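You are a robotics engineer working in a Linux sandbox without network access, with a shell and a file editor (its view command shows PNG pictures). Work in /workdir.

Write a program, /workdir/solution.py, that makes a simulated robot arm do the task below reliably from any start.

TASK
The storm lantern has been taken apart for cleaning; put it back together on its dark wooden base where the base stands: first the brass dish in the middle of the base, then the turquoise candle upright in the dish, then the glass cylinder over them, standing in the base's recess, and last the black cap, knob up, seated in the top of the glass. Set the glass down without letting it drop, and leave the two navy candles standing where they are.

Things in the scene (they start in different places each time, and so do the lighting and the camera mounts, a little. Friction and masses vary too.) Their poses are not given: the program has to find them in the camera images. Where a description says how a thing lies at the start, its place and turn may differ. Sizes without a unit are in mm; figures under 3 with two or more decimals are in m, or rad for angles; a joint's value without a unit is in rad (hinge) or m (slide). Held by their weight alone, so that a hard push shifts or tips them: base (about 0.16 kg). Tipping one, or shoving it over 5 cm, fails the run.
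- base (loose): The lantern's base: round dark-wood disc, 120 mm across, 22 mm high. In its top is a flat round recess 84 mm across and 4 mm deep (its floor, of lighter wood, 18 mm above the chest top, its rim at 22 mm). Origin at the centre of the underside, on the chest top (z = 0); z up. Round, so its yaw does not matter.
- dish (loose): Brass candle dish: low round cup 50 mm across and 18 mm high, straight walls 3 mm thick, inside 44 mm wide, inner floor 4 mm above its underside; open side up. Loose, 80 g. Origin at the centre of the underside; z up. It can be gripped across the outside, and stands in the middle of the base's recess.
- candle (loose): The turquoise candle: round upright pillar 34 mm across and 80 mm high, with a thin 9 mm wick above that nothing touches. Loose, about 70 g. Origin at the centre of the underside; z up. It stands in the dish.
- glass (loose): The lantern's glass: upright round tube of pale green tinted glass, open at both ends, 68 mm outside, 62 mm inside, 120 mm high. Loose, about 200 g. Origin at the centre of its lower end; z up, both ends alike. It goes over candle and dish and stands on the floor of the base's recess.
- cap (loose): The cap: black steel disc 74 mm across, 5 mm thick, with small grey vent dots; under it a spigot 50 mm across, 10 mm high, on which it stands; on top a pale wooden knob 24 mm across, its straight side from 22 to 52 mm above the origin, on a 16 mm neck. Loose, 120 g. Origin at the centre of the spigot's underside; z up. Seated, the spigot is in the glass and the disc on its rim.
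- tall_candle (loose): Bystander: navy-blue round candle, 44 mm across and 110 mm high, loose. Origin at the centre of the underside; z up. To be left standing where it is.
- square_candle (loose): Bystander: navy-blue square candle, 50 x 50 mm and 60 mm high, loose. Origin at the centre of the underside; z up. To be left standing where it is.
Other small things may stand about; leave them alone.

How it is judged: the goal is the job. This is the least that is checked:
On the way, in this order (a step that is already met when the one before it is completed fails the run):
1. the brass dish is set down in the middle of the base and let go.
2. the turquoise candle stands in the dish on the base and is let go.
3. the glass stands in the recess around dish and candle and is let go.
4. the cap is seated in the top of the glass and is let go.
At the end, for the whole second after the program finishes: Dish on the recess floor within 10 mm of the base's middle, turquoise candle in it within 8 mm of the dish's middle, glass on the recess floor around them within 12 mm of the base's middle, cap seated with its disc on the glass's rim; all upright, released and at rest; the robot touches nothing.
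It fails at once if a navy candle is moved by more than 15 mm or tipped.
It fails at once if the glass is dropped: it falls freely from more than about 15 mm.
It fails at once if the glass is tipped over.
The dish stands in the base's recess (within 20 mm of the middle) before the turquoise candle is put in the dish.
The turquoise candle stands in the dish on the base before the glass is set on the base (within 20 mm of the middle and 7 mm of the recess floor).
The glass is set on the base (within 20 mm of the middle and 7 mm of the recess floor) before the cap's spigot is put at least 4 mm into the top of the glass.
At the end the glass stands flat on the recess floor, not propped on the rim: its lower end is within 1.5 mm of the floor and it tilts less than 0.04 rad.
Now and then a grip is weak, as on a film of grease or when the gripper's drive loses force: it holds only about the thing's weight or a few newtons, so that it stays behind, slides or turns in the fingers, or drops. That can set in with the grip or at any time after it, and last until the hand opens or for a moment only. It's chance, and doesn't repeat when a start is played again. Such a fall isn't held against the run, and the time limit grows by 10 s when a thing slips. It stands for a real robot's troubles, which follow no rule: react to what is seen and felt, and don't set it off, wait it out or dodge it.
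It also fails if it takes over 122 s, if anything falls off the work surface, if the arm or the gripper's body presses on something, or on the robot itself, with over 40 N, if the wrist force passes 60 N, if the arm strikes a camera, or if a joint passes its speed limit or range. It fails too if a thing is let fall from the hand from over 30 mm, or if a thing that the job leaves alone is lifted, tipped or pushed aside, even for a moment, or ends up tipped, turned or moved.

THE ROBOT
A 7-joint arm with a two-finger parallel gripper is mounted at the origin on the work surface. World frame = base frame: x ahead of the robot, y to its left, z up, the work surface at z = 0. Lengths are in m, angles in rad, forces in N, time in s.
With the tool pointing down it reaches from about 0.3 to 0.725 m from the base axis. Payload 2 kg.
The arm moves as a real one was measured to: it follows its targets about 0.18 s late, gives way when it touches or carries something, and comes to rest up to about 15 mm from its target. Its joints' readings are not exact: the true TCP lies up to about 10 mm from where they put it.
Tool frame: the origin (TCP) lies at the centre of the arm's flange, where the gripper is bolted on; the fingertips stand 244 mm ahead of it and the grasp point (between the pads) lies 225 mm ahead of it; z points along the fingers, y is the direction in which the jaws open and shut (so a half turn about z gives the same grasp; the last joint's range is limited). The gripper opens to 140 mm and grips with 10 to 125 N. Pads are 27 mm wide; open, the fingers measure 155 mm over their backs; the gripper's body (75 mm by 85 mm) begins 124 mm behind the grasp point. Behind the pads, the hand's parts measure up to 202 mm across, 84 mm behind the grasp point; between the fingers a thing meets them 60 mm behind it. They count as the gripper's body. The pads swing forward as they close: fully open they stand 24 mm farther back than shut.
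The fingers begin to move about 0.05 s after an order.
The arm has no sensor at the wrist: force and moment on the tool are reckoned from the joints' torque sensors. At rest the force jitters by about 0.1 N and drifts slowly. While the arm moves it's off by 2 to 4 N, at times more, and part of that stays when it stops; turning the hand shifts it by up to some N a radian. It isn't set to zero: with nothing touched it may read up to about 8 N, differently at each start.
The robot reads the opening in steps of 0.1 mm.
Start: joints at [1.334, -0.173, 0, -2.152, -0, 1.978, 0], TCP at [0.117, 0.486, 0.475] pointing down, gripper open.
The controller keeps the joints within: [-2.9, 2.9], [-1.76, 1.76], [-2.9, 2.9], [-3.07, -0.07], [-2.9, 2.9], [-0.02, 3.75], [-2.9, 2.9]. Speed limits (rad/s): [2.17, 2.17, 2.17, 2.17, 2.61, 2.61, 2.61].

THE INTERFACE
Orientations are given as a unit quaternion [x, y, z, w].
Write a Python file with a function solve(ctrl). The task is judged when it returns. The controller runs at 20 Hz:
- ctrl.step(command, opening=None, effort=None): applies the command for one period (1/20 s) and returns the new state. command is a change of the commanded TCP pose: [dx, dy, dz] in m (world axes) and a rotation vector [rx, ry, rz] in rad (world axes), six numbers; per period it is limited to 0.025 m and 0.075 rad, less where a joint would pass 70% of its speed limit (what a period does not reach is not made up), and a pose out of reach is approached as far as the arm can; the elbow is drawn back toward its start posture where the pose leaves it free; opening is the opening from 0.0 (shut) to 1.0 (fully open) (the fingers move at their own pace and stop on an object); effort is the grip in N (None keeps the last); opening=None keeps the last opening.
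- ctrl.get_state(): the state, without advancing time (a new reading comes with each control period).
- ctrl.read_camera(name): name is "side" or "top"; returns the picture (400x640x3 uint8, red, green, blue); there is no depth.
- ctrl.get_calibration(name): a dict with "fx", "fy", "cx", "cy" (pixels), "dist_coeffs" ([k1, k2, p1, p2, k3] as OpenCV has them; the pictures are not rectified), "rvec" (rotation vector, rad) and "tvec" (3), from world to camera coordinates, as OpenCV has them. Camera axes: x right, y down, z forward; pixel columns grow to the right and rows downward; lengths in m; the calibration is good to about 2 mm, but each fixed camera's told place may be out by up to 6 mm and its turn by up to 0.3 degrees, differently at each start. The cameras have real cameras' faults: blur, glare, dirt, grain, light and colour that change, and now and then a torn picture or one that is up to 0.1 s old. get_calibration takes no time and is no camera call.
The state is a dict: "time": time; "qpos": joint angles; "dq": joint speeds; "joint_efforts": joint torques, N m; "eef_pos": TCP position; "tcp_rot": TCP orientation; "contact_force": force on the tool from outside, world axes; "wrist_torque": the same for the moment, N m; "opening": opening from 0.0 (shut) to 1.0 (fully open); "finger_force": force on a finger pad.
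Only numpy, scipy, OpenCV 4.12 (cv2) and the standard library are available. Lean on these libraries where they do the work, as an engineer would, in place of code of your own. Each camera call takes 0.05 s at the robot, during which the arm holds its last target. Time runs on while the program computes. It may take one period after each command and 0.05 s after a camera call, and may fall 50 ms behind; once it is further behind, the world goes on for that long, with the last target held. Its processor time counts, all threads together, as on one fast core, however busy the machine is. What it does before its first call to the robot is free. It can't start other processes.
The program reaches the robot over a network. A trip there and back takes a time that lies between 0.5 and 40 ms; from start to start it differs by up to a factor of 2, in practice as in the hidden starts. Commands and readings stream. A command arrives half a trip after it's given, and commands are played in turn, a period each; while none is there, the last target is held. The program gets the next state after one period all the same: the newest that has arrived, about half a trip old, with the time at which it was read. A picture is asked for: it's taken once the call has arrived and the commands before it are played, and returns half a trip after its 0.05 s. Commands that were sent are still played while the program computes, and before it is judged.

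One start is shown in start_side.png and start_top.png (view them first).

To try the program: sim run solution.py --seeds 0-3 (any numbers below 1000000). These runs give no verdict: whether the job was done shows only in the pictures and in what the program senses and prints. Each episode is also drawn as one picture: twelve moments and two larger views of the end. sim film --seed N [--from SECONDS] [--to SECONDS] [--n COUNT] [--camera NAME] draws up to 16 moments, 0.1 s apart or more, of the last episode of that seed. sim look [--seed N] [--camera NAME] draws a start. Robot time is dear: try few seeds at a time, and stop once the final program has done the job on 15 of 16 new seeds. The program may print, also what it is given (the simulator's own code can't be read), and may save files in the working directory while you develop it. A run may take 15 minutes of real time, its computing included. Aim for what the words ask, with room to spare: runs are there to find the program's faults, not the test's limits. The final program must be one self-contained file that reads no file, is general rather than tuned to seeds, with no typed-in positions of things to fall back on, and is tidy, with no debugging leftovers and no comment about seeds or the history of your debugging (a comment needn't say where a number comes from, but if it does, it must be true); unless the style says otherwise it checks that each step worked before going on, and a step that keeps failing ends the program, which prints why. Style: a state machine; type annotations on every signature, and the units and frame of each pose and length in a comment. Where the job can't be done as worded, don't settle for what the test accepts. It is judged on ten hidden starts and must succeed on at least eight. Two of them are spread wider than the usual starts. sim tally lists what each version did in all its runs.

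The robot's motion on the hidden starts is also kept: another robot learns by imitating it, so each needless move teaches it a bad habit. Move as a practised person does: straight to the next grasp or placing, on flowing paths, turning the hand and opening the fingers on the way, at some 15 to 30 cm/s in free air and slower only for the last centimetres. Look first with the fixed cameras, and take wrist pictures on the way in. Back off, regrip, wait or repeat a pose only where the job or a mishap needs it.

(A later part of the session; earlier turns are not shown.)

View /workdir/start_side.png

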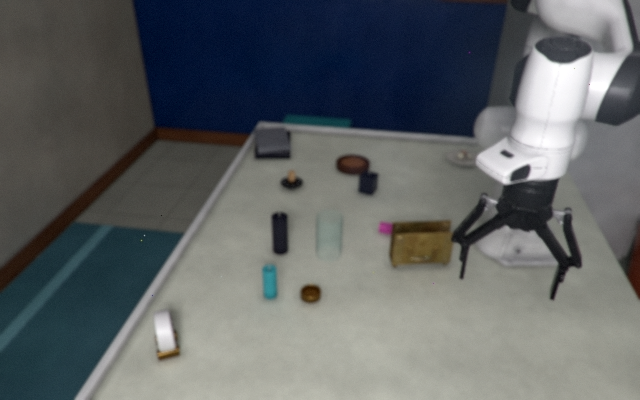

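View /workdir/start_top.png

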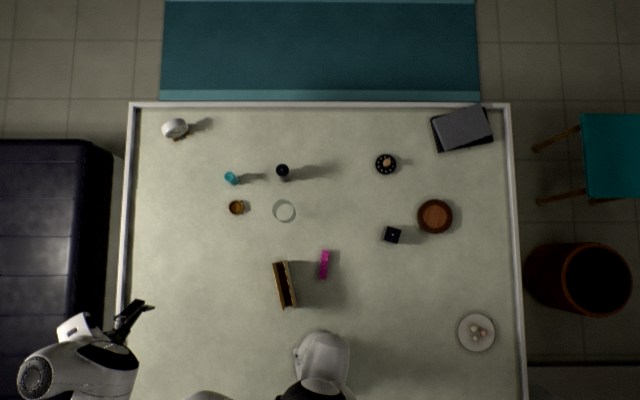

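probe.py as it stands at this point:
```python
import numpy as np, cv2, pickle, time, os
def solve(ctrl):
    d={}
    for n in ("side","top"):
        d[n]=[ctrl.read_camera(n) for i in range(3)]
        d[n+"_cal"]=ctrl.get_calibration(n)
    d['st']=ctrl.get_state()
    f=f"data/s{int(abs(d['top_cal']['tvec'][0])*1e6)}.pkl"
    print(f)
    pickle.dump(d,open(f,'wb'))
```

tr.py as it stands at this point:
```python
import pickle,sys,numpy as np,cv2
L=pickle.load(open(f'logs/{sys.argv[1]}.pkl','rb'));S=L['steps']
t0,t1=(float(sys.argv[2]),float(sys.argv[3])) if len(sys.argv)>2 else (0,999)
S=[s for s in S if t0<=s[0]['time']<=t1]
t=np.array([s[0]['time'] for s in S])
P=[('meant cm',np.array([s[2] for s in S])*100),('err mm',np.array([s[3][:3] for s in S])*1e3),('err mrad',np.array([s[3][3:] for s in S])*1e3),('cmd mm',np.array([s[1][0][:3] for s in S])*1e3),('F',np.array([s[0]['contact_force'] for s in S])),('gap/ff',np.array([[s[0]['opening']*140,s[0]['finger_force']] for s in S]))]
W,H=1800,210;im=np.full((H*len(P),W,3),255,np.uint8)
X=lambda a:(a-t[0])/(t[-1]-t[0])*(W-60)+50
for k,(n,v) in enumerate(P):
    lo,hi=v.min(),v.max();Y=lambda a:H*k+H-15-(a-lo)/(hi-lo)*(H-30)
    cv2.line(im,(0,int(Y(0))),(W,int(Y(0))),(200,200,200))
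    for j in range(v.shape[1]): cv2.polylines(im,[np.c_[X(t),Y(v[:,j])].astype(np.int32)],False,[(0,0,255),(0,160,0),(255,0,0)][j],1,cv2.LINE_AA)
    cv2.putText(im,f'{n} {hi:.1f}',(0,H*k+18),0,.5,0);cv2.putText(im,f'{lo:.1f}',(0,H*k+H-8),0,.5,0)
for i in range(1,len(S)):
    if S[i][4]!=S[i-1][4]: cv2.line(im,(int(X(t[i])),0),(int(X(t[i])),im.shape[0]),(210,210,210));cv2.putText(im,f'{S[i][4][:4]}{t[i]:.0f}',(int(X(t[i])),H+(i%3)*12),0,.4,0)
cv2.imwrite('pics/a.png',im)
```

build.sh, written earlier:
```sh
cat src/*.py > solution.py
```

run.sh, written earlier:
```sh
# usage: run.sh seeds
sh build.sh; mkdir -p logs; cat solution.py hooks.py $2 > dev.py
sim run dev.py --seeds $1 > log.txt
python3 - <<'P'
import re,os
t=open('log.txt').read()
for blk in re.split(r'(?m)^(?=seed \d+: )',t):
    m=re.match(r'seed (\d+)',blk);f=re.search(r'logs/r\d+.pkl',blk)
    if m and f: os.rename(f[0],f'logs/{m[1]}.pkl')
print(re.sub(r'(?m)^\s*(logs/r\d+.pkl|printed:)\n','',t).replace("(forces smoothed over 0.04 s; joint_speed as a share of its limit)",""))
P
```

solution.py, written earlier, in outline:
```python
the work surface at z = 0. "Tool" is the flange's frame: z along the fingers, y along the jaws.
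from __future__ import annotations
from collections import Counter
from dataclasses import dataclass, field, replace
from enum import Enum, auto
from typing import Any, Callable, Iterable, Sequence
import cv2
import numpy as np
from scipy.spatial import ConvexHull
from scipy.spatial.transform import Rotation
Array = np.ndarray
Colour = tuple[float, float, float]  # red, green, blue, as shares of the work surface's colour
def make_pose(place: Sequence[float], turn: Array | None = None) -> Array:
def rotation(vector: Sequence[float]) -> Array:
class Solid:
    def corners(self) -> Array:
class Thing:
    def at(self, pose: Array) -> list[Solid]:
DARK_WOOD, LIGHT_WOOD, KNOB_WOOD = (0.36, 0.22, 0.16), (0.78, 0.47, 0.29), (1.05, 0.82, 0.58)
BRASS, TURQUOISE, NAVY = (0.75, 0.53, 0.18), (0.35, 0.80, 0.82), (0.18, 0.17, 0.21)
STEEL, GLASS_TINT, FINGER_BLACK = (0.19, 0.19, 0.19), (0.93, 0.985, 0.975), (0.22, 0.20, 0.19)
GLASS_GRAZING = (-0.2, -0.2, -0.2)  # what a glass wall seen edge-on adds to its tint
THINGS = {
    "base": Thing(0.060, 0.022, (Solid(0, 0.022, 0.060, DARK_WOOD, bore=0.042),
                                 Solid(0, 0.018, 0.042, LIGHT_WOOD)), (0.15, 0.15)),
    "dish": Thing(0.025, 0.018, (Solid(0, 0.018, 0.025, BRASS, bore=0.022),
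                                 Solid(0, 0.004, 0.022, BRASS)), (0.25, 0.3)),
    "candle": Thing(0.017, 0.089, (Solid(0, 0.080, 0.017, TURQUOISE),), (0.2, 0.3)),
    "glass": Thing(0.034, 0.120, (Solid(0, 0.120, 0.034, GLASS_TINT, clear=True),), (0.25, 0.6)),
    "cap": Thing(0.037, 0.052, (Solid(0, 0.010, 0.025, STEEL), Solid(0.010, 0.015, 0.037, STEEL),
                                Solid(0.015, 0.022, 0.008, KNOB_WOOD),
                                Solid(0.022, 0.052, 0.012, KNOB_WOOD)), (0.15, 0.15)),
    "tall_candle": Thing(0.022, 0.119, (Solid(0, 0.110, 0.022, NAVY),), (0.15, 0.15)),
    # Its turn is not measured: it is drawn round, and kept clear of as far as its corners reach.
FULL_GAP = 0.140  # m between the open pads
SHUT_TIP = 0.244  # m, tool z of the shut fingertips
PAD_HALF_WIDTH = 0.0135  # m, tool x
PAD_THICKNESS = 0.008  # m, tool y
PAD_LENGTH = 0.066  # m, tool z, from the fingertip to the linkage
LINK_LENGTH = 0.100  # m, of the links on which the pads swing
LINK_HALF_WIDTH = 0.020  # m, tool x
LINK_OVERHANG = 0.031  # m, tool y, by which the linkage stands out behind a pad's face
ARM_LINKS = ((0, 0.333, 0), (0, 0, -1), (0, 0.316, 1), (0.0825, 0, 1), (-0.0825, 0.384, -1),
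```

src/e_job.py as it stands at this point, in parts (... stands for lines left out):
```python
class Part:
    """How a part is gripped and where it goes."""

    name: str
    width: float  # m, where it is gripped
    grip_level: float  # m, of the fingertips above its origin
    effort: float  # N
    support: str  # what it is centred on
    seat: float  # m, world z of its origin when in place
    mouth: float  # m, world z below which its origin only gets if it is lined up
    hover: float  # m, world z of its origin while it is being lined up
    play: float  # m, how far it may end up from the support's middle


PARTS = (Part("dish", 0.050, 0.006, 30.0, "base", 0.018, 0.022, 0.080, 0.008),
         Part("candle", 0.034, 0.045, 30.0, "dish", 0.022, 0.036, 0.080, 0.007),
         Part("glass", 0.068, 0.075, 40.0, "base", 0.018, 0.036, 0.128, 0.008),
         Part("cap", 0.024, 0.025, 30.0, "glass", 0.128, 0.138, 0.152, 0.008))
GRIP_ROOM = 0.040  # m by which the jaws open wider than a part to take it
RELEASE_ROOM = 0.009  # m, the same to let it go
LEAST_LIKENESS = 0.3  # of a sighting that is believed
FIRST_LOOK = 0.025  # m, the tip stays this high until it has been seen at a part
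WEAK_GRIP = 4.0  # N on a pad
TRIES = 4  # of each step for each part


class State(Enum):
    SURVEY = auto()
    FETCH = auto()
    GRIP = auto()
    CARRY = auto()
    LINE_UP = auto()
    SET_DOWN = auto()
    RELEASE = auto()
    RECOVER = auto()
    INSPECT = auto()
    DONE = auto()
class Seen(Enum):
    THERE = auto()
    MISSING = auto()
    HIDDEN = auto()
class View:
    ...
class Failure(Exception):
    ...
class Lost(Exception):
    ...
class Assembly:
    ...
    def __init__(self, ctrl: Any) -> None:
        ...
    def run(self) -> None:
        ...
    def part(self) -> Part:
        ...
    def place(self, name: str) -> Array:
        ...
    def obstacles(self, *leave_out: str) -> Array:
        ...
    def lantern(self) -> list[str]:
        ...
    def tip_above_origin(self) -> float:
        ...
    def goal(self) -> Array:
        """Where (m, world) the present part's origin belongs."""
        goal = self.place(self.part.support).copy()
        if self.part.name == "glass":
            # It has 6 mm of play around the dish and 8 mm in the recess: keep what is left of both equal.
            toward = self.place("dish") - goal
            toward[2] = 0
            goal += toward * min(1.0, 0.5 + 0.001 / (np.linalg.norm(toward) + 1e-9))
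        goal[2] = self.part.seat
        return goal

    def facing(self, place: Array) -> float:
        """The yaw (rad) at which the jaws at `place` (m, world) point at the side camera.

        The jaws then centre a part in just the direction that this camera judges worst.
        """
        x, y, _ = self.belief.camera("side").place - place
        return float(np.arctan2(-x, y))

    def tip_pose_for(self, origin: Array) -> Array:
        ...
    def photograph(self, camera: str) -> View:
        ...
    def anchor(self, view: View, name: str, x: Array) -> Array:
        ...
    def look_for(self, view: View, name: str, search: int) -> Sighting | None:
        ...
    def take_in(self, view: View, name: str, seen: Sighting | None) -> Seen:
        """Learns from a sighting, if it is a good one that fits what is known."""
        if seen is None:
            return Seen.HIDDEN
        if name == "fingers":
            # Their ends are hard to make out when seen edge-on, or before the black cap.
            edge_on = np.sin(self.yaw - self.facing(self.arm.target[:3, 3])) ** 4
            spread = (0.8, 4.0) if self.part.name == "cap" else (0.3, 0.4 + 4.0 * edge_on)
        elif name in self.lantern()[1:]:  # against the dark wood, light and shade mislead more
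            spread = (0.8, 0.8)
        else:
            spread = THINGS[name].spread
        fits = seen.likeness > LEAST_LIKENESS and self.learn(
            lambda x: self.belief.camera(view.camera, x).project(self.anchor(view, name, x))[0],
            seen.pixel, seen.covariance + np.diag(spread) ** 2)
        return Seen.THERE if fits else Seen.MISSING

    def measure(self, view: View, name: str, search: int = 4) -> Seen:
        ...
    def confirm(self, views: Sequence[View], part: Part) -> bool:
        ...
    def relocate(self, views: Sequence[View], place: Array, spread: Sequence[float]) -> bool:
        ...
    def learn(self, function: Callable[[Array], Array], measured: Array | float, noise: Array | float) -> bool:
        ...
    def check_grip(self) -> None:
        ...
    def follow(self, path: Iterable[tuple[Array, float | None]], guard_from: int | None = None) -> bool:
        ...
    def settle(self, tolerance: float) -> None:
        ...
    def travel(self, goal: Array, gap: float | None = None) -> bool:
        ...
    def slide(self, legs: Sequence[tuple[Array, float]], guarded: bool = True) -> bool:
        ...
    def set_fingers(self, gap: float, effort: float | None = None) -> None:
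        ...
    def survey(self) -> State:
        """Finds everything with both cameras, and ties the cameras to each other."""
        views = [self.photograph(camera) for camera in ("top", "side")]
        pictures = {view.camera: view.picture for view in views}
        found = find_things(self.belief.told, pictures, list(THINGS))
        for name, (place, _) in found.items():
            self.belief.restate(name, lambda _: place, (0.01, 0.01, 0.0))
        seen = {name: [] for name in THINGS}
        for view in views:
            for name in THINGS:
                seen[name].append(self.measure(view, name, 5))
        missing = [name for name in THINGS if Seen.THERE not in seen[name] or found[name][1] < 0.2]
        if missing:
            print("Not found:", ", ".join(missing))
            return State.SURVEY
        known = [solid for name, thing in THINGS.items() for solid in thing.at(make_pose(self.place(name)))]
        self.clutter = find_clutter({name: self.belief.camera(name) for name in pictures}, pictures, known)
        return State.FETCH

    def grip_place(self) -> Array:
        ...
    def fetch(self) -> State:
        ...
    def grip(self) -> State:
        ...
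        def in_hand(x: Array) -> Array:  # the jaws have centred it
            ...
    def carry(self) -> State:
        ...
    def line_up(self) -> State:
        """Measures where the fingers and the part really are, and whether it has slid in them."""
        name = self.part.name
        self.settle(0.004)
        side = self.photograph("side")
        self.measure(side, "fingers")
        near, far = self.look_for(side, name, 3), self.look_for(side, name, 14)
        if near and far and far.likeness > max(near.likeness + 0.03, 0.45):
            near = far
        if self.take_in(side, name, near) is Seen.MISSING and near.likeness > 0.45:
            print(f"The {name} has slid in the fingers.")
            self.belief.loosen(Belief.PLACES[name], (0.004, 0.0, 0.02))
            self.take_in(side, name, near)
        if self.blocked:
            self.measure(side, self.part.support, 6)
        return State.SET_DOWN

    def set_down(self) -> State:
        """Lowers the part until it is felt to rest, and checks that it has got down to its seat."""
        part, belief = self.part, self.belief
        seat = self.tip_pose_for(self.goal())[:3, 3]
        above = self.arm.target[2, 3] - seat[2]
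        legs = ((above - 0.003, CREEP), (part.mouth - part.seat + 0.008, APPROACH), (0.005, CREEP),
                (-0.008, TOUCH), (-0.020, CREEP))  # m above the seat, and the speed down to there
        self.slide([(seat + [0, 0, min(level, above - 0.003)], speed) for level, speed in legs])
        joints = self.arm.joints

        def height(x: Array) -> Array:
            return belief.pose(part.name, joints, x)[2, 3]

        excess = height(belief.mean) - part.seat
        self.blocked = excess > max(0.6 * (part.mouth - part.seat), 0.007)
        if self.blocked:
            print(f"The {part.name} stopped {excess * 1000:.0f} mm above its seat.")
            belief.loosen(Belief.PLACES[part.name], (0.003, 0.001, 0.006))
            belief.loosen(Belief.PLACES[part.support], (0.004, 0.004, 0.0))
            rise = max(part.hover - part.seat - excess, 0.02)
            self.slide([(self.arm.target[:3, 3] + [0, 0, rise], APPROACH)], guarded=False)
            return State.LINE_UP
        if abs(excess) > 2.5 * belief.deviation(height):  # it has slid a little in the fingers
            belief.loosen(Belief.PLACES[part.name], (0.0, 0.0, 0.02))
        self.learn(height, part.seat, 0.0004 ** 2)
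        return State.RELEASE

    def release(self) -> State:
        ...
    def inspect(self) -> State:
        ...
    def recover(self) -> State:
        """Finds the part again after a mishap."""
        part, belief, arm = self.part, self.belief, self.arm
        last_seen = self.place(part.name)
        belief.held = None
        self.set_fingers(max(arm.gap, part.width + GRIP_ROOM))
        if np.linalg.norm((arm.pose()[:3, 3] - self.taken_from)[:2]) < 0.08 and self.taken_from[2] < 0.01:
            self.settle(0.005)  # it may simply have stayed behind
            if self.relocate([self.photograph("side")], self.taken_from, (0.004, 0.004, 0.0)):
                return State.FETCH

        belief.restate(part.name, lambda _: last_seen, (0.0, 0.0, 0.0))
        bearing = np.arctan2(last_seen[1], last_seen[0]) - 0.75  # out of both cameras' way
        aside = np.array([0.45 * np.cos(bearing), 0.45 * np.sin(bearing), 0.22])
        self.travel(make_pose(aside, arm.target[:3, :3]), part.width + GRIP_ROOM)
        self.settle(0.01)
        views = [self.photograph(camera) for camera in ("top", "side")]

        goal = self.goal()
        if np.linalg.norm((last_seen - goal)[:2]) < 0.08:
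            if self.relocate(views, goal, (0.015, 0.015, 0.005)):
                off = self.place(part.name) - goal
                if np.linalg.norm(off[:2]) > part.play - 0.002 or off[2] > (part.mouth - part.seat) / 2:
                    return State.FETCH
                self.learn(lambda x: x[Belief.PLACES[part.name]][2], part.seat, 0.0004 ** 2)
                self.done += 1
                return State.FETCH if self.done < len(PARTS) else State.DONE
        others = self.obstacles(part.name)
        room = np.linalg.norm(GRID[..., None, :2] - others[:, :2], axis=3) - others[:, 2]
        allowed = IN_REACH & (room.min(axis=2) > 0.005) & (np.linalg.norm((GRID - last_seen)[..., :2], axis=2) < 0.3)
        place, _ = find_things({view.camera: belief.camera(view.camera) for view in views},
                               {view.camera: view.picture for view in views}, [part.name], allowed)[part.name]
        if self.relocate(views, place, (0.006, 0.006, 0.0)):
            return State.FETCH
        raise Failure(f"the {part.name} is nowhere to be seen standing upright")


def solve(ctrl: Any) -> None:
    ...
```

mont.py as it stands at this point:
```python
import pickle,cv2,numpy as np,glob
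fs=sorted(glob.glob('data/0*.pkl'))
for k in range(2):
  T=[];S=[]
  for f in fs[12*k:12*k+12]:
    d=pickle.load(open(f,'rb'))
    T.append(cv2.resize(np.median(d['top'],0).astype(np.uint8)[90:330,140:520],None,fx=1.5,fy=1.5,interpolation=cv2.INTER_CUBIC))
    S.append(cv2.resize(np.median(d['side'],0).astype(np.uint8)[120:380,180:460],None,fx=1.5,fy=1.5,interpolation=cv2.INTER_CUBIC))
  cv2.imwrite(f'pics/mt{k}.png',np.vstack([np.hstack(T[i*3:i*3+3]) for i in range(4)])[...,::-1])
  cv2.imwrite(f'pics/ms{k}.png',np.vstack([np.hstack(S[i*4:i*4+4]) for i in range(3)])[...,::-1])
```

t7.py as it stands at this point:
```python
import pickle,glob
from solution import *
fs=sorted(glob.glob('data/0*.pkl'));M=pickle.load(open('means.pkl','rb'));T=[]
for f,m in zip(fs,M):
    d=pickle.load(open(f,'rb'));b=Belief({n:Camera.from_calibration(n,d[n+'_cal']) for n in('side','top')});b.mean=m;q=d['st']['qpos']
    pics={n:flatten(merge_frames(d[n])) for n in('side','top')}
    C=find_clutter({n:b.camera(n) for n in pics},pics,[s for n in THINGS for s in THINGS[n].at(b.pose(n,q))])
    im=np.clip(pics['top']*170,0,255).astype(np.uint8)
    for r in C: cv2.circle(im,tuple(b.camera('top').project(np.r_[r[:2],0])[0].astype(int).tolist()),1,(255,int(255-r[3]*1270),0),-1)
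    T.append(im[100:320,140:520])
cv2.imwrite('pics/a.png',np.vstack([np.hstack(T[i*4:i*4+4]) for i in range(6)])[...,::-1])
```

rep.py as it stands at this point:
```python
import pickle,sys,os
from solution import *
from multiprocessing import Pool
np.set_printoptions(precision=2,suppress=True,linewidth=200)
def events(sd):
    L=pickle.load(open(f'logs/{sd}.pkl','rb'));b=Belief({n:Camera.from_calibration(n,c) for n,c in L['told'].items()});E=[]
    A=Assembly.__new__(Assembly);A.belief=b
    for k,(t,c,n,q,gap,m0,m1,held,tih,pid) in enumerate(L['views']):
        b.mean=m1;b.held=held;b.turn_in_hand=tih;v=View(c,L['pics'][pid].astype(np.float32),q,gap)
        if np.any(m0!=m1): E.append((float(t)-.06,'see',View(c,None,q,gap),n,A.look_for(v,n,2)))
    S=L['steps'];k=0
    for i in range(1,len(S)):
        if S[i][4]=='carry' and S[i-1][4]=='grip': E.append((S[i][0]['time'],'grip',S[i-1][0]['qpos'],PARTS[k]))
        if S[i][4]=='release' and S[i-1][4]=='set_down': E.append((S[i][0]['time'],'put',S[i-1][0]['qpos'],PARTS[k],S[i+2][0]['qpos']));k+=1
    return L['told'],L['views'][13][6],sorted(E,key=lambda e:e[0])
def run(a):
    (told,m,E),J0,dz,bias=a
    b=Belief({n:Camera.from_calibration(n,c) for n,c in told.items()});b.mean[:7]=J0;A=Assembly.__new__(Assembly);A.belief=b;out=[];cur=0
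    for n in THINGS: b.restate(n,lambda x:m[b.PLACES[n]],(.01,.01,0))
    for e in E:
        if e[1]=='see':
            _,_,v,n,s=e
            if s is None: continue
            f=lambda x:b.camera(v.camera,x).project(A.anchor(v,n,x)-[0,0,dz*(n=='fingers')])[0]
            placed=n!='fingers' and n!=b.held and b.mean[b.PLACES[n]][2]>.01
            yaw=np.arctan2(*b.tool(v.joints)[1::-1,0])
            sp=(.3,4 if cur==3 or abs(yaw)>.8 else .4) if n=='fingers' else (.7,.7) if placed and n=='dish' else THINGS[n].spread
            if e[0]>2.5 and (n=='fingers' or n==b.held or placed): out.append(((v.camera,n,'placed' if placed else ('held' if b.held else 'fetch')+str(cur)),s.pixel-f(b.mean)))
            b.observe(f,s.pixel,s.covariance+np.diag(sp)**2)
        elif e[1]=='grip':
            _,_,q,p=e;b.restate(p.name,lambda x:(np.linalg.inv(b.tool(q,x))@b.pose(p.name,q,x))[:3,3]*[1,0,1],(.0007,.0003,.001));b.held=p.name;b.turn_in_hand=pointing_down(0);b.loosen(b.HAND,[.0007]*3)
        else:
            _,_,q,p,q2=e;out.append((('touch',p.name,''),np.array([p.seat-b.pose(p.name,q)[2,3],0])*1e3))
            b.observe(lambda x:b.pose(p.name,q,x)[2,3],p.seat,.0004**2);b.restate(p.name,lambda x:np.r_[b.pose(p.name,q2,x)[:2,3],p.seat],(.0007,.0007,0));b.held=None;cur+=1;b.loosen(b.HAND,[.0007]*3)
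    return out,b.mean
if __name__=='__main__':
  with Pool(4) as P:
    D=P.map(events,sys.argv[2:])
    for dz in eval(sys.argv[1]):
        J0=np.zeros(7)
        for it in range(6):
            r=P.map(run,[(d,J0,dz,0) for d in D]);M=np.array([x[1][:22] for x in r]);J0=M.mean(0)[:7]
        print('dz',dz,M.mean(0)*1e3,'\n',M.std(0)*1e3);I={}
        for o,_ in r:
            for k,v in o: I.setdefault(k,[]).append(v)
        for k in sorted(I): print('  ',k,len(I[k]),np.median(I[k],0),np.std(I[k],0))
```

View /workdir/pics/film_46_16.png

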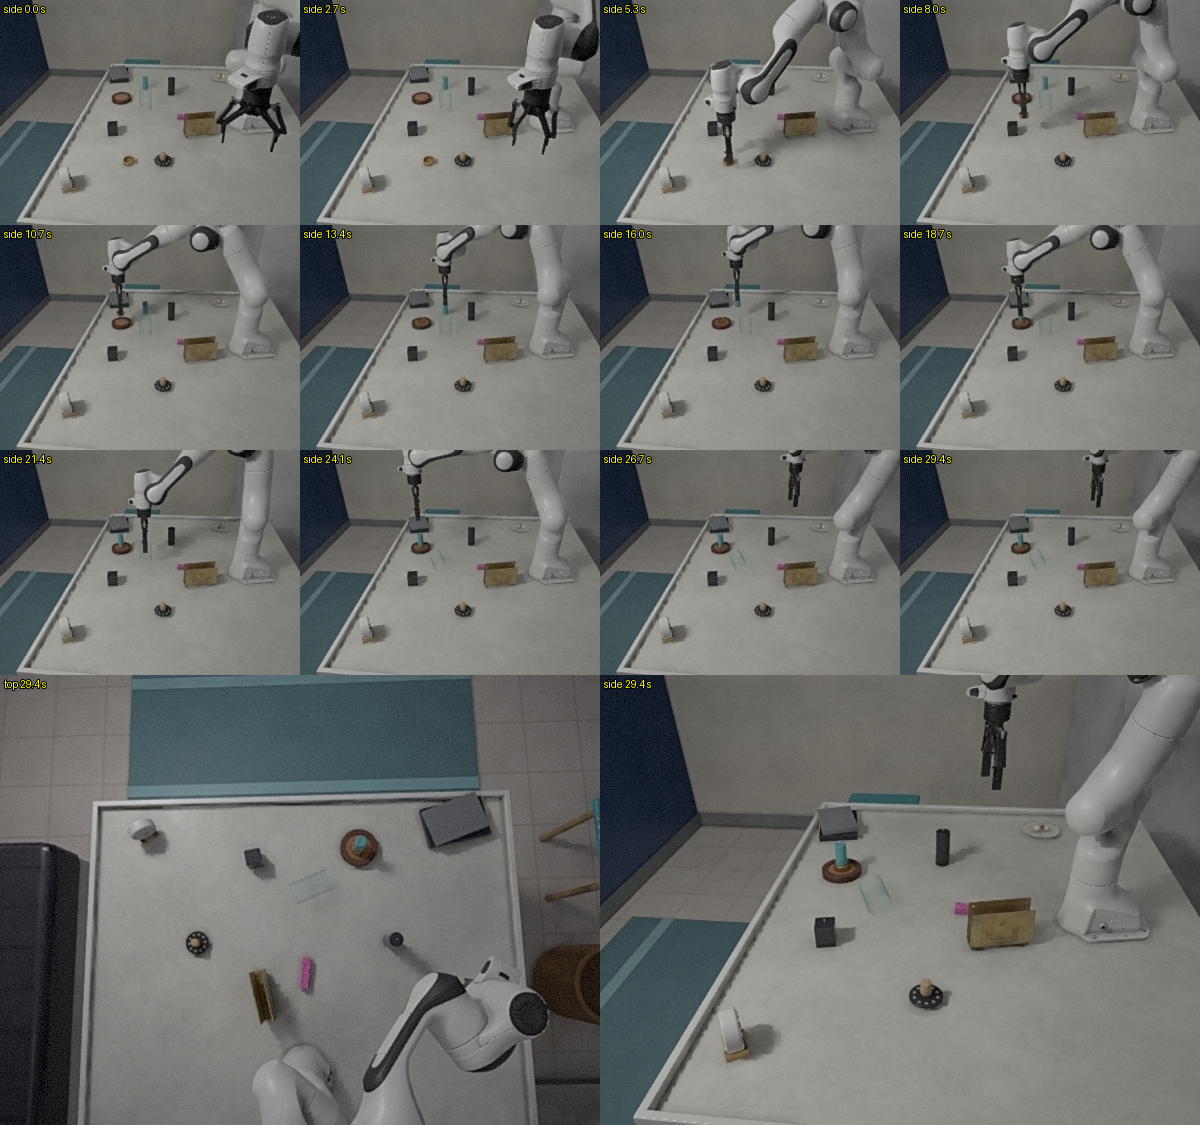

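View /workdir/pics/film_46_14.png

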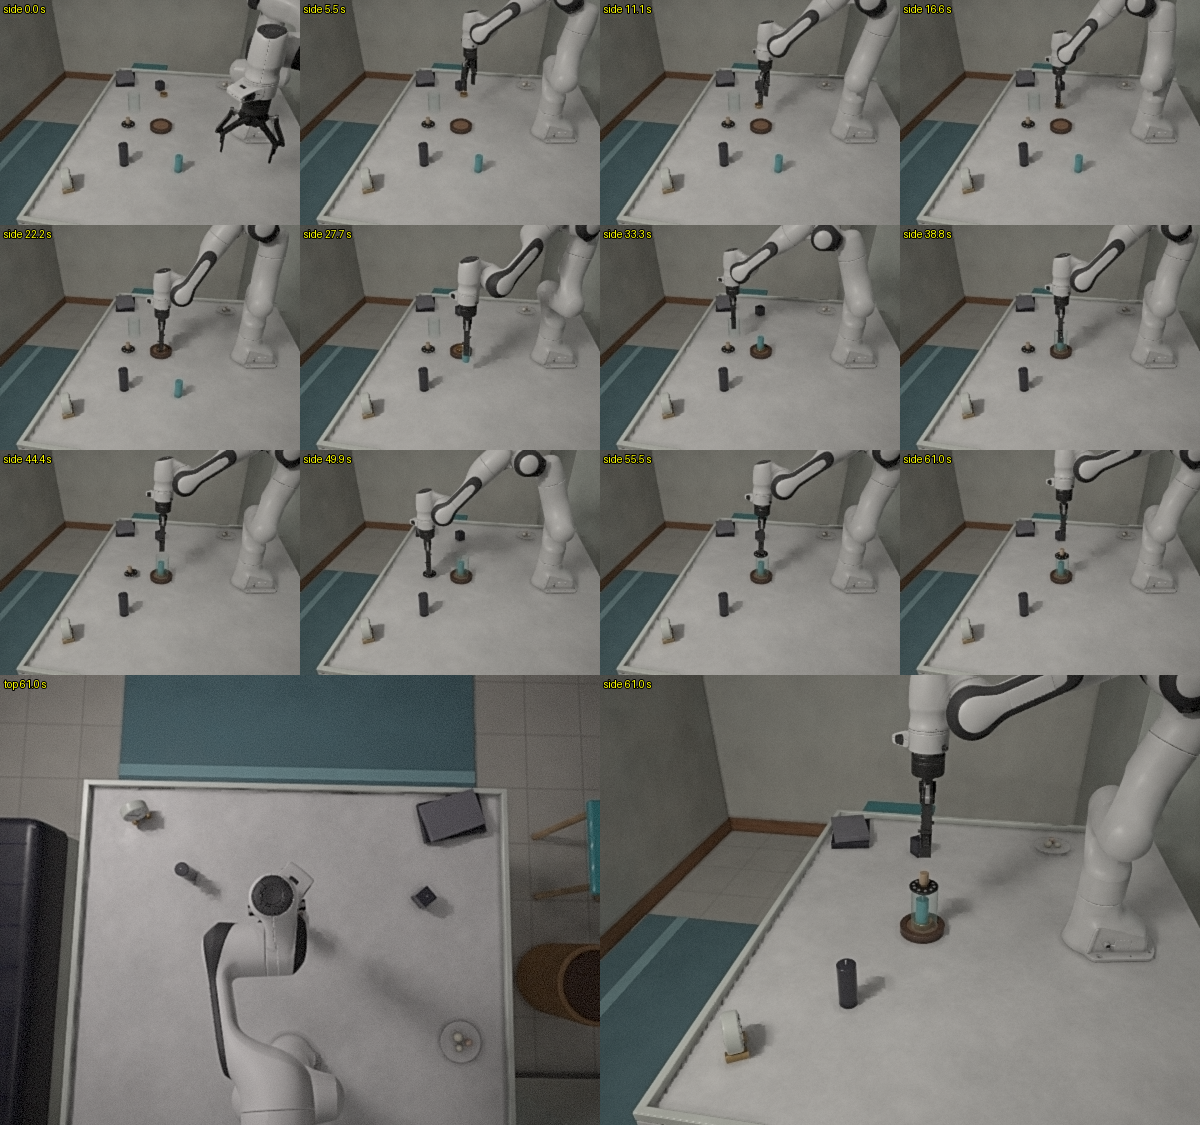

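```bash
cd /workdir; python3 - <<'E'
p='src/e_job.py';s=open(p).read()
s=s.replace('''for camera in ("top", "side")]

        goal = self.goal()''','''for camera in ("top", "side")]
        for name in self.lantern():  # a falling part may have knocked them
            belief.loosen(Belief.PLACES[name], (0.003, 0.003, 0.0))
            for view in views:
                self.measure(view, name)

        goal = self.goal()''')
open(p,'w').write(s)
E
cat > away.py <<'E'

_run=Assembly.run
def run(A):
    _run(A);CUR['state']='away';p=A.place('base');b=np.arctan2(p[1],p[0])-.75
    A.travel(make_pose([.45*np.cos(b),.45*np.sin(b),.25],A.arm.target[:3,:3]));A.settle(.01)
    V=[A.photograph(c) for c in('top','side')]
    for n in('base','cap','glass','candle'):
        A.belief.loosen(Belief.PLACES[n],(.004,.004,0));o=[]
        for v in V:
            s=A.look_for(v,n,2);cam=A.belief.camera(v.camera);z=A.anchor(v,n,A.belief.mean)[2];r=cam.rays(s.pixel)[0]
            o.append(((cam.place+r*(z-cam.place[2])/r[2])[:2]-p[:2])*1e3)
        print('truth',n,'top',o[0],'side',o[1],'belief',(A.place(n)-p)[:2]*1e3)
Assembly.run=run
E
sh run.sh 17-22 away.py | grep -v drawn
sim run probe.py --seeds 24-55 > log2.txt; python3 - <<'E'
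import re,os
t=open('log2.txt').read()
for s,f in re.findall(r'seed (\d+): ran.*?(data/s\d+.pkl)',t,re.S): os.rename(f,f'data/{int(s):03d}.pkl')
E
cat > t8.py <<'E'
import pickle,glob
import solution as S
from solution import *
from multiprocessing import Pool
def one(f):
    d=pickle.load(open(f,'rb'))
    class C:
        def get_calibration(s,n): return d[n+'_cal']
        def get_state(s): return d['st']
        def read_camera(s,n): d[n]=d[n][1:]+d[n][:1];return d[n][0]
    A=Assembly(C());keep={};ft=S.find_things
    def g(c,p,n): keep['p']=p;keep['f']=ft(c,p,n);return keep['f']
    S.find_things=g;r=A.survey();S.find_things=ft
    far=IN_REACH.copy();F=keep['f']
    for n,(p,_) in F.items(): far&=np.linalg.norm(GRID-p,axis=2)>THINGS[n].radius+.024
    sec=ft(A.belief.told,keep['p'],['glass'],far)['glass'][1]
    im=np.ascontiguousarray(np.clip(keep['p']['top']*170,0,255).astype(np.uint8))
    for n in F: cv2.putText(im,n[:3],tuple((A.belief.camera('top').project(A.place(n))[0]+[6,-6]).astype(int).tolist()),0,.4,(255,0,0))
    return f[5:8],r.name,min(v[1] for k,v in F.items() if k!='glass'),F['glass'][1],sec,im[115:285,145:505]
with Pool(4) as P: R=P.map(one,sorted(glob.glob('data/0*.pkl')))
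print([r[0] for r in R if r[1]!='FETCH'],'min other',min(r[2] for r in R),[(r[0],round(r[3],2),round(r[4],2)) for r in sorted(R,key=lambda r:r[3]-r[4])[:6]])
cv2.imwrite('pics/a.png',np.vstack([np.hstack([r[5] for r in R[24+i*4:28+i*4]]) for i in range(8)])[...,::-1])
E
OPENBLAS_NUM_THREADS=1 python3 t8.py
```

View /workdir/pics/a.png

```text
seed 17: ran (45.12 s, 2.3 s of it while the program computed)
  peaks : {'wrist_N': 7.32, 'joint_speed': 0.52}
    truth base top [-0.4  0.4] side [-0.  -0.2] belief [0. 0.]
    truth cap top [1.8 2.6] side [1.6 1.4] belief [ 2.4 -0.2]
    truth glass top [1.8 3.1] side [0.9 6.7] belief [ 2.2 -0. ]
    truth candle top [ 0.9 -1.3] side [0.7 0.7] belief [1.1 0.5]
    The lantern is assembled.
    offsets dish [0.4 0.6] candle [ 0.8 -0.1] glass [ 2.2 -0. ] cap [ 0.2 -0.2]
seed 18: stopped at 44.72 s: the program stopped with an error, or used up its computing time (44.72 s, 1.77 s of it while the program computed)
  peaks : {'wrist_N': 5.68, 'joint_speed': 0.42}
    Traceback (most recent call last):
      File "/workdir/dev.py", line 1291, in solve
        try: _solve(Rec(ctrl))
             ~~~~~~^^^^^^^^^^^
      File "/workdir/dev.py", line 1252, in solve
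        Assembly(ctrl).run()
        ~~~~~~~~~~~~~~~~~~^^
      File "/workdir/dev.py", line 1308, in run
        s=A.look_for(v,n,2);cam=A.belief.camera(v.camera);z=A.anchor(v,n,A.belief.mean)[2];r=cam.rays(s.pixel)[0]
                                                                                                      ^^^^^^^
    AttributeError: 'NoneType' object has no attribute 'pixel'
    truth base top [-0.1  1. ] side [-0.2  0.8] belief [0. 0.]
    truth cap top [2.3 5.8] side [2.3 5.9] belief [2.4 2.4]
    truth glass top [2.  7.7] side [ 1.1 14. ] belief [1.1 2.6]
    offsets dish [0.2 2.7] candle [0.4 0.3] glass [1.1 2.6] cap [ 1.4 -0.2]
seed 19: stopped at 39.32 s: the program stopped with an error, or used up its computing time (39.32 s, 1.83 s of it while the program computed)
  peaks : {'wrist_N': 8.95, 'joint_speed': 0.32}
    Traceback (most recent call last):
      File "/workdir/dev.py", line 1291, in solve
        try: _solve(Rec(ctrl))
             ~~~~~~^^^^^^^^^^^
      File "/workdir/dev.py", line 1252, in solve
        Assembly(ctrl).run()
        ~~~~~~~~~~~~~~~~~~^^
      File "/workdir/dev.py", line 1308, in run
        s=A.look_for(v,n,2);cam=A.belief.camera(v.camera);z=A.anchor(v,n,A.belief.mean)[2];r=cam.rays(s.pixel)[0]
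                                                                                                      ^^^^^^^
    AttributeError: 'NoneType' object has no attribute 'pixel'
    truth base top [ 0.2 -0.6] side [-0.2 -0.9] belief [0. 0.]
    truth cap top [3. 3.] side [3.5 1.8] belief [3.6 1.8]
    truth glass top [3.7 1.1] side [1.7 4.8] belief [3.  1.3]
    offsets dish [2.  1.4] candle [1.  0.7] glass [3.  1.3] cap [0.6 0.5]
seed 20: ran (45.22 s, 1.97 s of it while the program computed)
  peaks : {'wrist_N': 6.55, 'joint_speed': 0.38}
    truth base top [-0.5 -1.9] side [ 0.1 -0.4] belief [0. 0.]
    truth cap top [3.6 2.8] side [2.9 1.9] belief [3.  1.7]
    truth glass top [ 2.6 -6.7] side [ 2.6 -0.1] belief [2.6 0. ]
    truth candle top [7.1 4.4] side [ 3.2 -4.7] belief [1.9 0.4]
    The lantern is assembled.
    offsets dish [ 1.2 -0.6] candle [0.7 1. ] glass [2.6 0. ] cap [0.5 1.6]
seed 21: ran (45.41 s, 1.82 s of it while the program computed)
  peaks : {'wrist_N': 5.98, 'joint_speed': 0.39}
    truth base top [ 0.6 -0.5] side [-0.3 -0.6] belief [0. 0.]
    truth cap top [3.1 0.1] side [ 4.4 -0.4] belief [ 3.4 -0.6]
    truth glass top [0.7 2.6] side [3.  5.4] belief [2.5 1.3]
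    truth candle top [ 4.5 -1.2] side [ 3.7 -6.2] belief [2. 1.]
    The lantern is assembled.
    offsets dish [1.  0.3] candle [1.  0.7] glass [2.5 1.3] cap [ 0.9 -1.9]
seed 22: ran (47.51 s, 2.29 s of it while the program computed)
  peaks : {'wrist_N': 5.94, 'joint_speed': 0.44}
    truth base top [-0.1 -0.2] side [ 0.4 -0.5] belief [0. 0.]
    truth cap top [2.8 2.6] side [3.2 2.3] belief [3.3 0.5]
    truth glass top [2.3 3.3] side [  6.2 -11.9] belief [2.6 0.7]
    truth candle top [ 2.9 -0.8] side [2.  1.5] belief [1.9 0.8]
    The lantern is assembled.
    offsets dish [1.  0.4] candle [0.9 0.3] glass [2.6 0.7] cap [ 0.7 -0.2]
6 run

[] min other 0.36069434881210327 [('011', 0.36, 0.23), ('033', 0.49, 0.32), ('010', 0.52, 0.32), ('029', 0.43, 0.21), ('032', 0.5, 0.28), ('028', 0.46, 0.23)]
```

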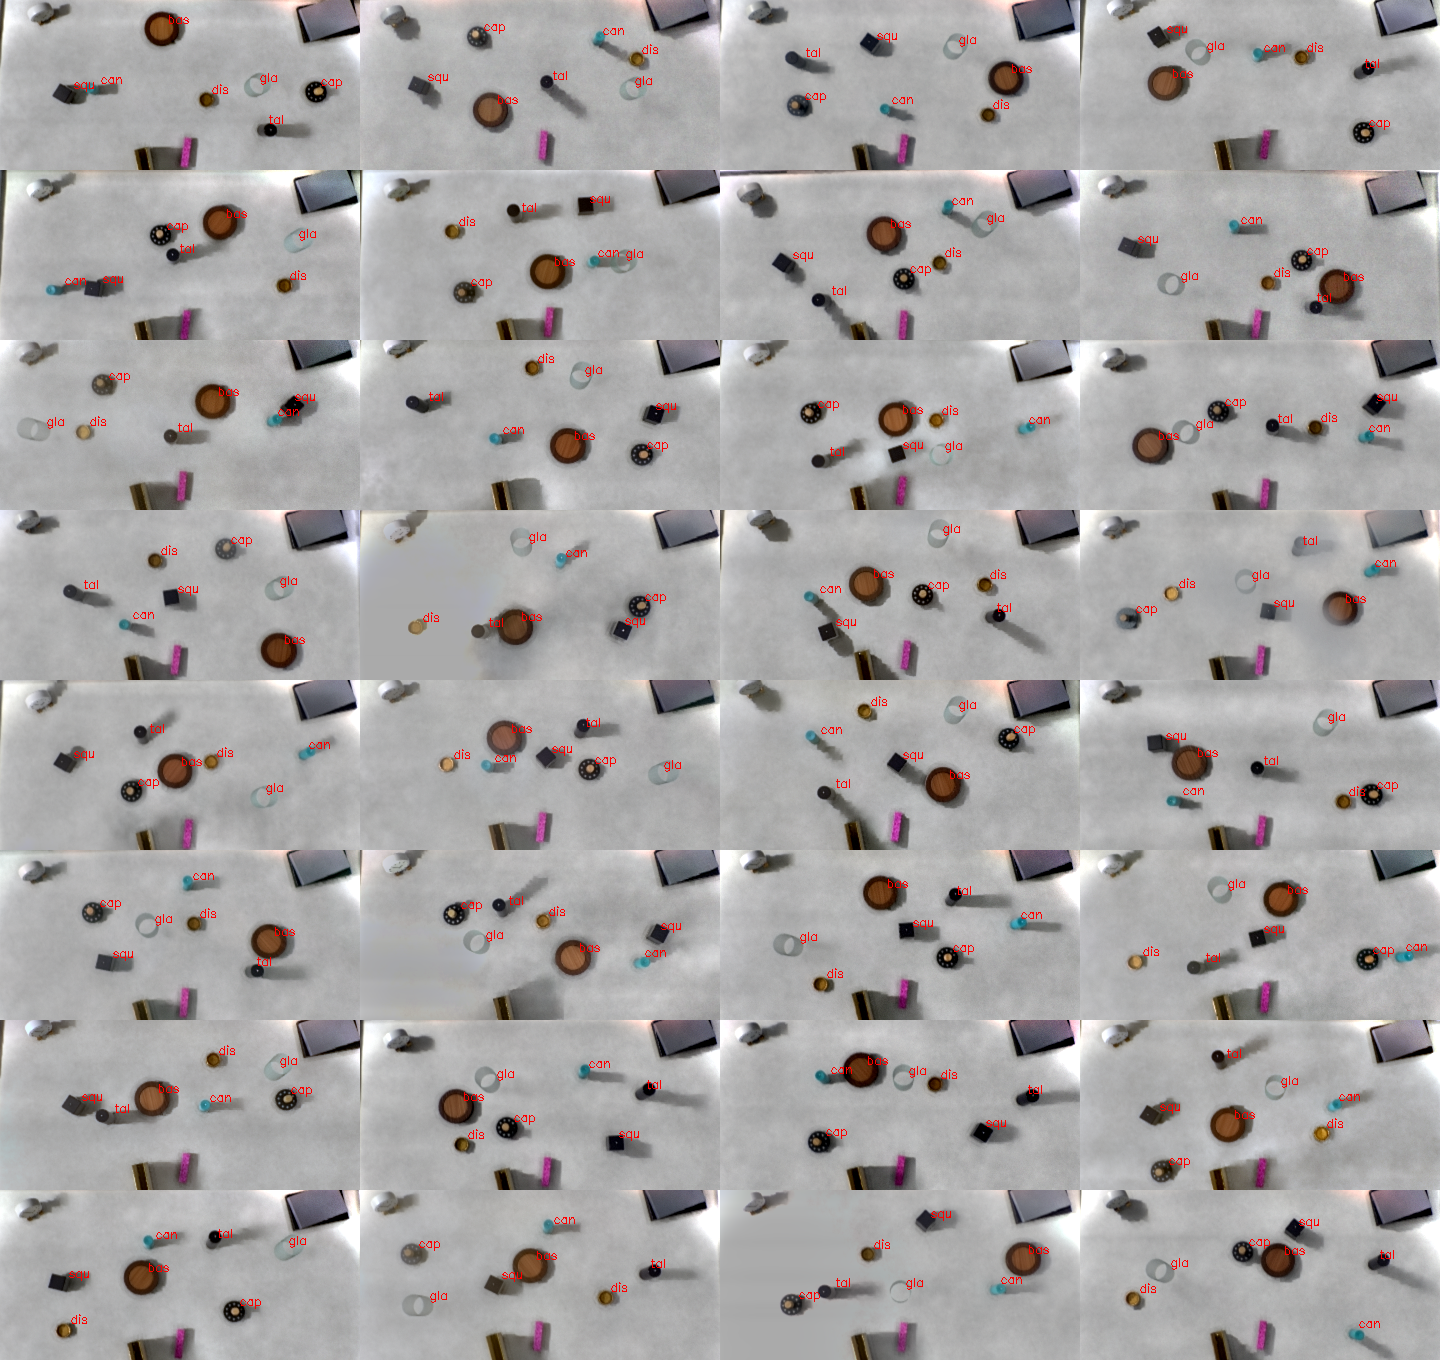

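```bash
cd /workdir; sed -i 's/b.observe(f,s.pixel,s.covariance/b.observe(f,s.pixel-[0,bias*(v.camera=="side" and n!="fingers" and n!=b.held and not placed)],s.covariance/; s/(.7,.7) if placed and n==.dish./(.8,.8) if placed and n!="cap"/' rep.py; cat > rep2.py <<'E'
from rep import *
T={'17':(1.8,2.6),'18':(2.3,5.8),'19':(3,3),'20':(3.6,2.8),'21':(3.1,.1),'22':(2.8,2.6)}
with Pool(4) as P:
    D=P.map(events,list(T)+[str(i) for i in range(2,13)])
    for dz,bias in((0,0),(0,.25),(0,.5),(-.001,0),(-.001,.25)):
        J0=np.array(Belief.USUAL_JOINT_ERRORS)
        r=P.map(run,[(d,J0,dz,bias) for d in D]);I={}
        e=np.array([t-(m[Belief.PLACES['cap']]-m[Belief.PLACES['base']])[:2]*1e3 for t,(o,m) in zip(T.values(),r)])
        for o,_ in r:
            for k,v in o: I.setdefault(k,[]).append(v)
        print(dz,bias,e.mean(0),e.std(0),np.mean([m[:10] for o,m in r],0)*1e3,*[(k[1],np.median(I[k],0).round(2).tolist()) for k in I if k[0]=='top' or k[0]=='touch'])
E
OPENBLAS_NUM_THREADS=1 python3 rep2.py
```

```text
0 0 [-0.22  1.5 ] [0.41 0.63] [ 3.05  3.92  4.05 -3.15  6.81 -5.65  0.01  0.12  0.25  1.39] ('dish', [0.93, 0.0]) ('dish', [-0.5, -0.19]) ('candle', [0.12, 0.0]) ('candle', [-0.68, 0.14]) ('glass', [0.59, 0.0]) ('glass', [-0.42, -0.11]) ('cap', [0.61, 0.0])
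0 0.25 [-0.04  0.48] [0.37 0.59] [ 3.12  4.05  4.09 -3.26  6.88 -5.65  0.02  0.08  0.51  1.33] ('dish', [1.02, 0.0]) ('dish', [-0.25, -0.23]) ('candle', [0.17, 0.0]) ('candle', [-0.4, 0.09]) ('glass', [0.62, 0.0]) ('glass', [-0.17, -0.14]) ('cap', [0.73, 0.0])
0 0.5 [ 0.13 -0.55] [0.33 0.59] [ 3.19  4.17  4.14 -3.38  6.95 -5.65  0.03  0.05  0.78  1.26] ('dish', [1.15, 0.0]) ('dish', [0.02, -0.27]) ('candle', [0.22, 0.0]) ('candle', [-0.18, 0.04]) ('glass', [0.65, 0.0]) ('glass', [0.08, -0.17]) ('cap', [0.91, 0.0])
-0.001 0 [-0.24  1.45] [0.41 0.62] [ 3.05  4.57  4.09 -3.45  6.73 -5.57  0.01  0.13  0.2   1.02] ('dish', [0.85, 0.0]) ('dish', [-0.41, -0.21]) ('candle', [-0.03, 0.0]) ('candle', [-0.61, 0.12]) ('glass', [0.69, 0.0]) ('glass', [-0.35, -0.12]) ('cap', [0.54, 0.0])
-0.001 0.25 [-0.06  0.43] [0.37 0.59] [ 3.12  4.69  4.14 -3.56  6.81 -5.58  0.02  0.09  0.46  0.95] ('dish', [0.97, 0.0]) ('dish', [-0.16, -0.25]) ('candle', [0.02, 0.0]) ('candle', [-0.33, 0.07]) ('glass', [0.72, 0.0]) ('glass', [-0.1, -0.15]) ('cap', [0.66, 0.0])
```

```bash
cd /workdir; python3 - <<'E'
p='src/e_job.py';s=open(p).read()
s=s.replace('''    support: str  # what it is centred on
''','''    guide: str  # what it has to fit into or over
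    support: str  # what it rests on
''')
s=s.replace('30.0, "base", 0.018','30.0, "base", "base", 0.018').replace('30.0, "dish", 0.022','30.0, "dish", "dish", 0.022').replace('40.0, "base"','40.0, "dish", "base"').replace('30.0, "glass", 0.128','30.0, "glass", "glass", 0.128')
a=s.index('        """Where (m, world) the present part\'s origin belongs."""');b=s.index("    def facing(")
s=s[:a]+'''        """Where (m, world) the present part's origin belongs: on its guide, toward the base's middle."""
        middle = 0.65 * self.place(self.part.guide) + 0.35 * self.place("base")
        return np.r_[middle[:2], self.part.seat]

'''+s[b:]
s=s.replace("Belief.PLACES[part.support], (0.004","Belief.PLACES[part.guide], (0.004").replace("self.measure(side, self.part.support, 6)","self.measure(side, self.part.guide, 6)")
s=s.replace('''        seat = self.tip_pose_for(self.goal())[:3, 3]
''','''        seat = self.tip_pose_for(self.goal())[:3, 3]
        seat[:2] -= TOUCH_DRIFT * seat[:2] / np.linalg.norm(seat[:2])
''')
s=s.replace('''        fits = seen.likeness''','''        grounded = view.camera == "side" and name not in ("fingers", self.belief.held) and self.place(name)[2] < 0.01
        fits = seen.likeness''').replace("            seen.pixel, seen.covariance + np.diag","            seen.pixel - [0, SHADOW_PULL * grounded], seen.covariance + np.diag")
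s=s.replace("WEAK_GRIP = 4.0","SHADOW_PULL = 0.35  # pixels by which things on the work surface are sighted too low from the side\nTOUCH_DRIFT = 0.0007  # m by which the tip gives way outward when it presses down\nWEAK_GRIP = 4.0")
open(p,'w').write(s)
E
sh build.sh; cat > t9.py <<'E'
import pickle,glob
from solution import *
from multiprocessing import Pool
def one(f):
    d=pickle.load(open(f,'rb'))
    class C:
        def get_calibration(s,n): return d[n+'_cal']
        def get_state(s): return d['st']
        def read_camera(s,n): d[n]=d[n][1:]+d[n][:1];return d[n][0]
    A=Assembly(C());A.survey();o=[]
    for k,p in enumerate(PARTS):
        A.done=k;g=A.grip_place();ob=A.obstacles(p.name);y=best_yaw(g,p.width+GRIP_ROOM,ob,A.facing(g));o.append((round(clearance(g,y,p.width+GRIP_ROOM,ob)*1e3),f[5:8],p.name,'pick',round(np.degrees(y-A.facing(g)))))
        t=A.goal();g=t+[0,0,g[2]];A.belief.restate(p.name,lambda x:t,(0,0,0));ob=A.obstacles(p.name,*A.lantern());y=best_yaw(g,p.width+RELEASE_ROOM,ob,A.facing(g));o.append((round(min(1,clearance(g,y,p.width+RELEASE_ROOM,ob))*1e3),f[5:8],p.name,'put',round(np.degrees(y-A.facing(g)))))
    return o
with Pool(4) as P: R=sum(P.map(one,sorted(glob.glob('data/0*.pkl'))),[])
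print(sorted(R)[:8]);print([r for r in R if r[4]])
E
sed -i 's/round(clearance(g,y,p.width+GRIP_ROOM,ob)\*1e3)/round(min(1,clearance(g,y,p.width+GRIP_ROOM,ob))*1e3)/' t9.py; OPENBLAS_NUM_THREADS=1 python3 t9.py; python3 tr.py 21
```

View /workdir/pics/a.png

```text
[(22, '013', 'dish', 'pick', -5), (22, '015', 'candle', 'pick', -45), (22, '029', 'candle', 'pick', 45), (22, '043', 'dish', 'pick', -35), (23, '032', 'candle', 'pick', -35), (23, '034', 'dish', 'pick', 0), (23, '040', 'dish', 'pick', -40), (23, '055', 'cap', 'pick', 5)]
[(27, '001', 'dish', 'pick', 25), (22, '013', 'dish', 'pick', -5), (24, '014', 'dish', 'pick', -50), (22, '015', 'candle', 'pick', -45), (26, '021', 'dish', 'pick', 25), (25, '024', 'candle', 'pick', 50), (22, '029', 'candle', 'pick', 45), (23, '032', 'candle', 'pick', -35), (23, '040', 'dish', 'pick', -40), (22, '043', 'dish', 'pick', -35), (24, '050', 'dish', 'pick', 30), (23, '055', 'cap', 'pick', 5)]
```

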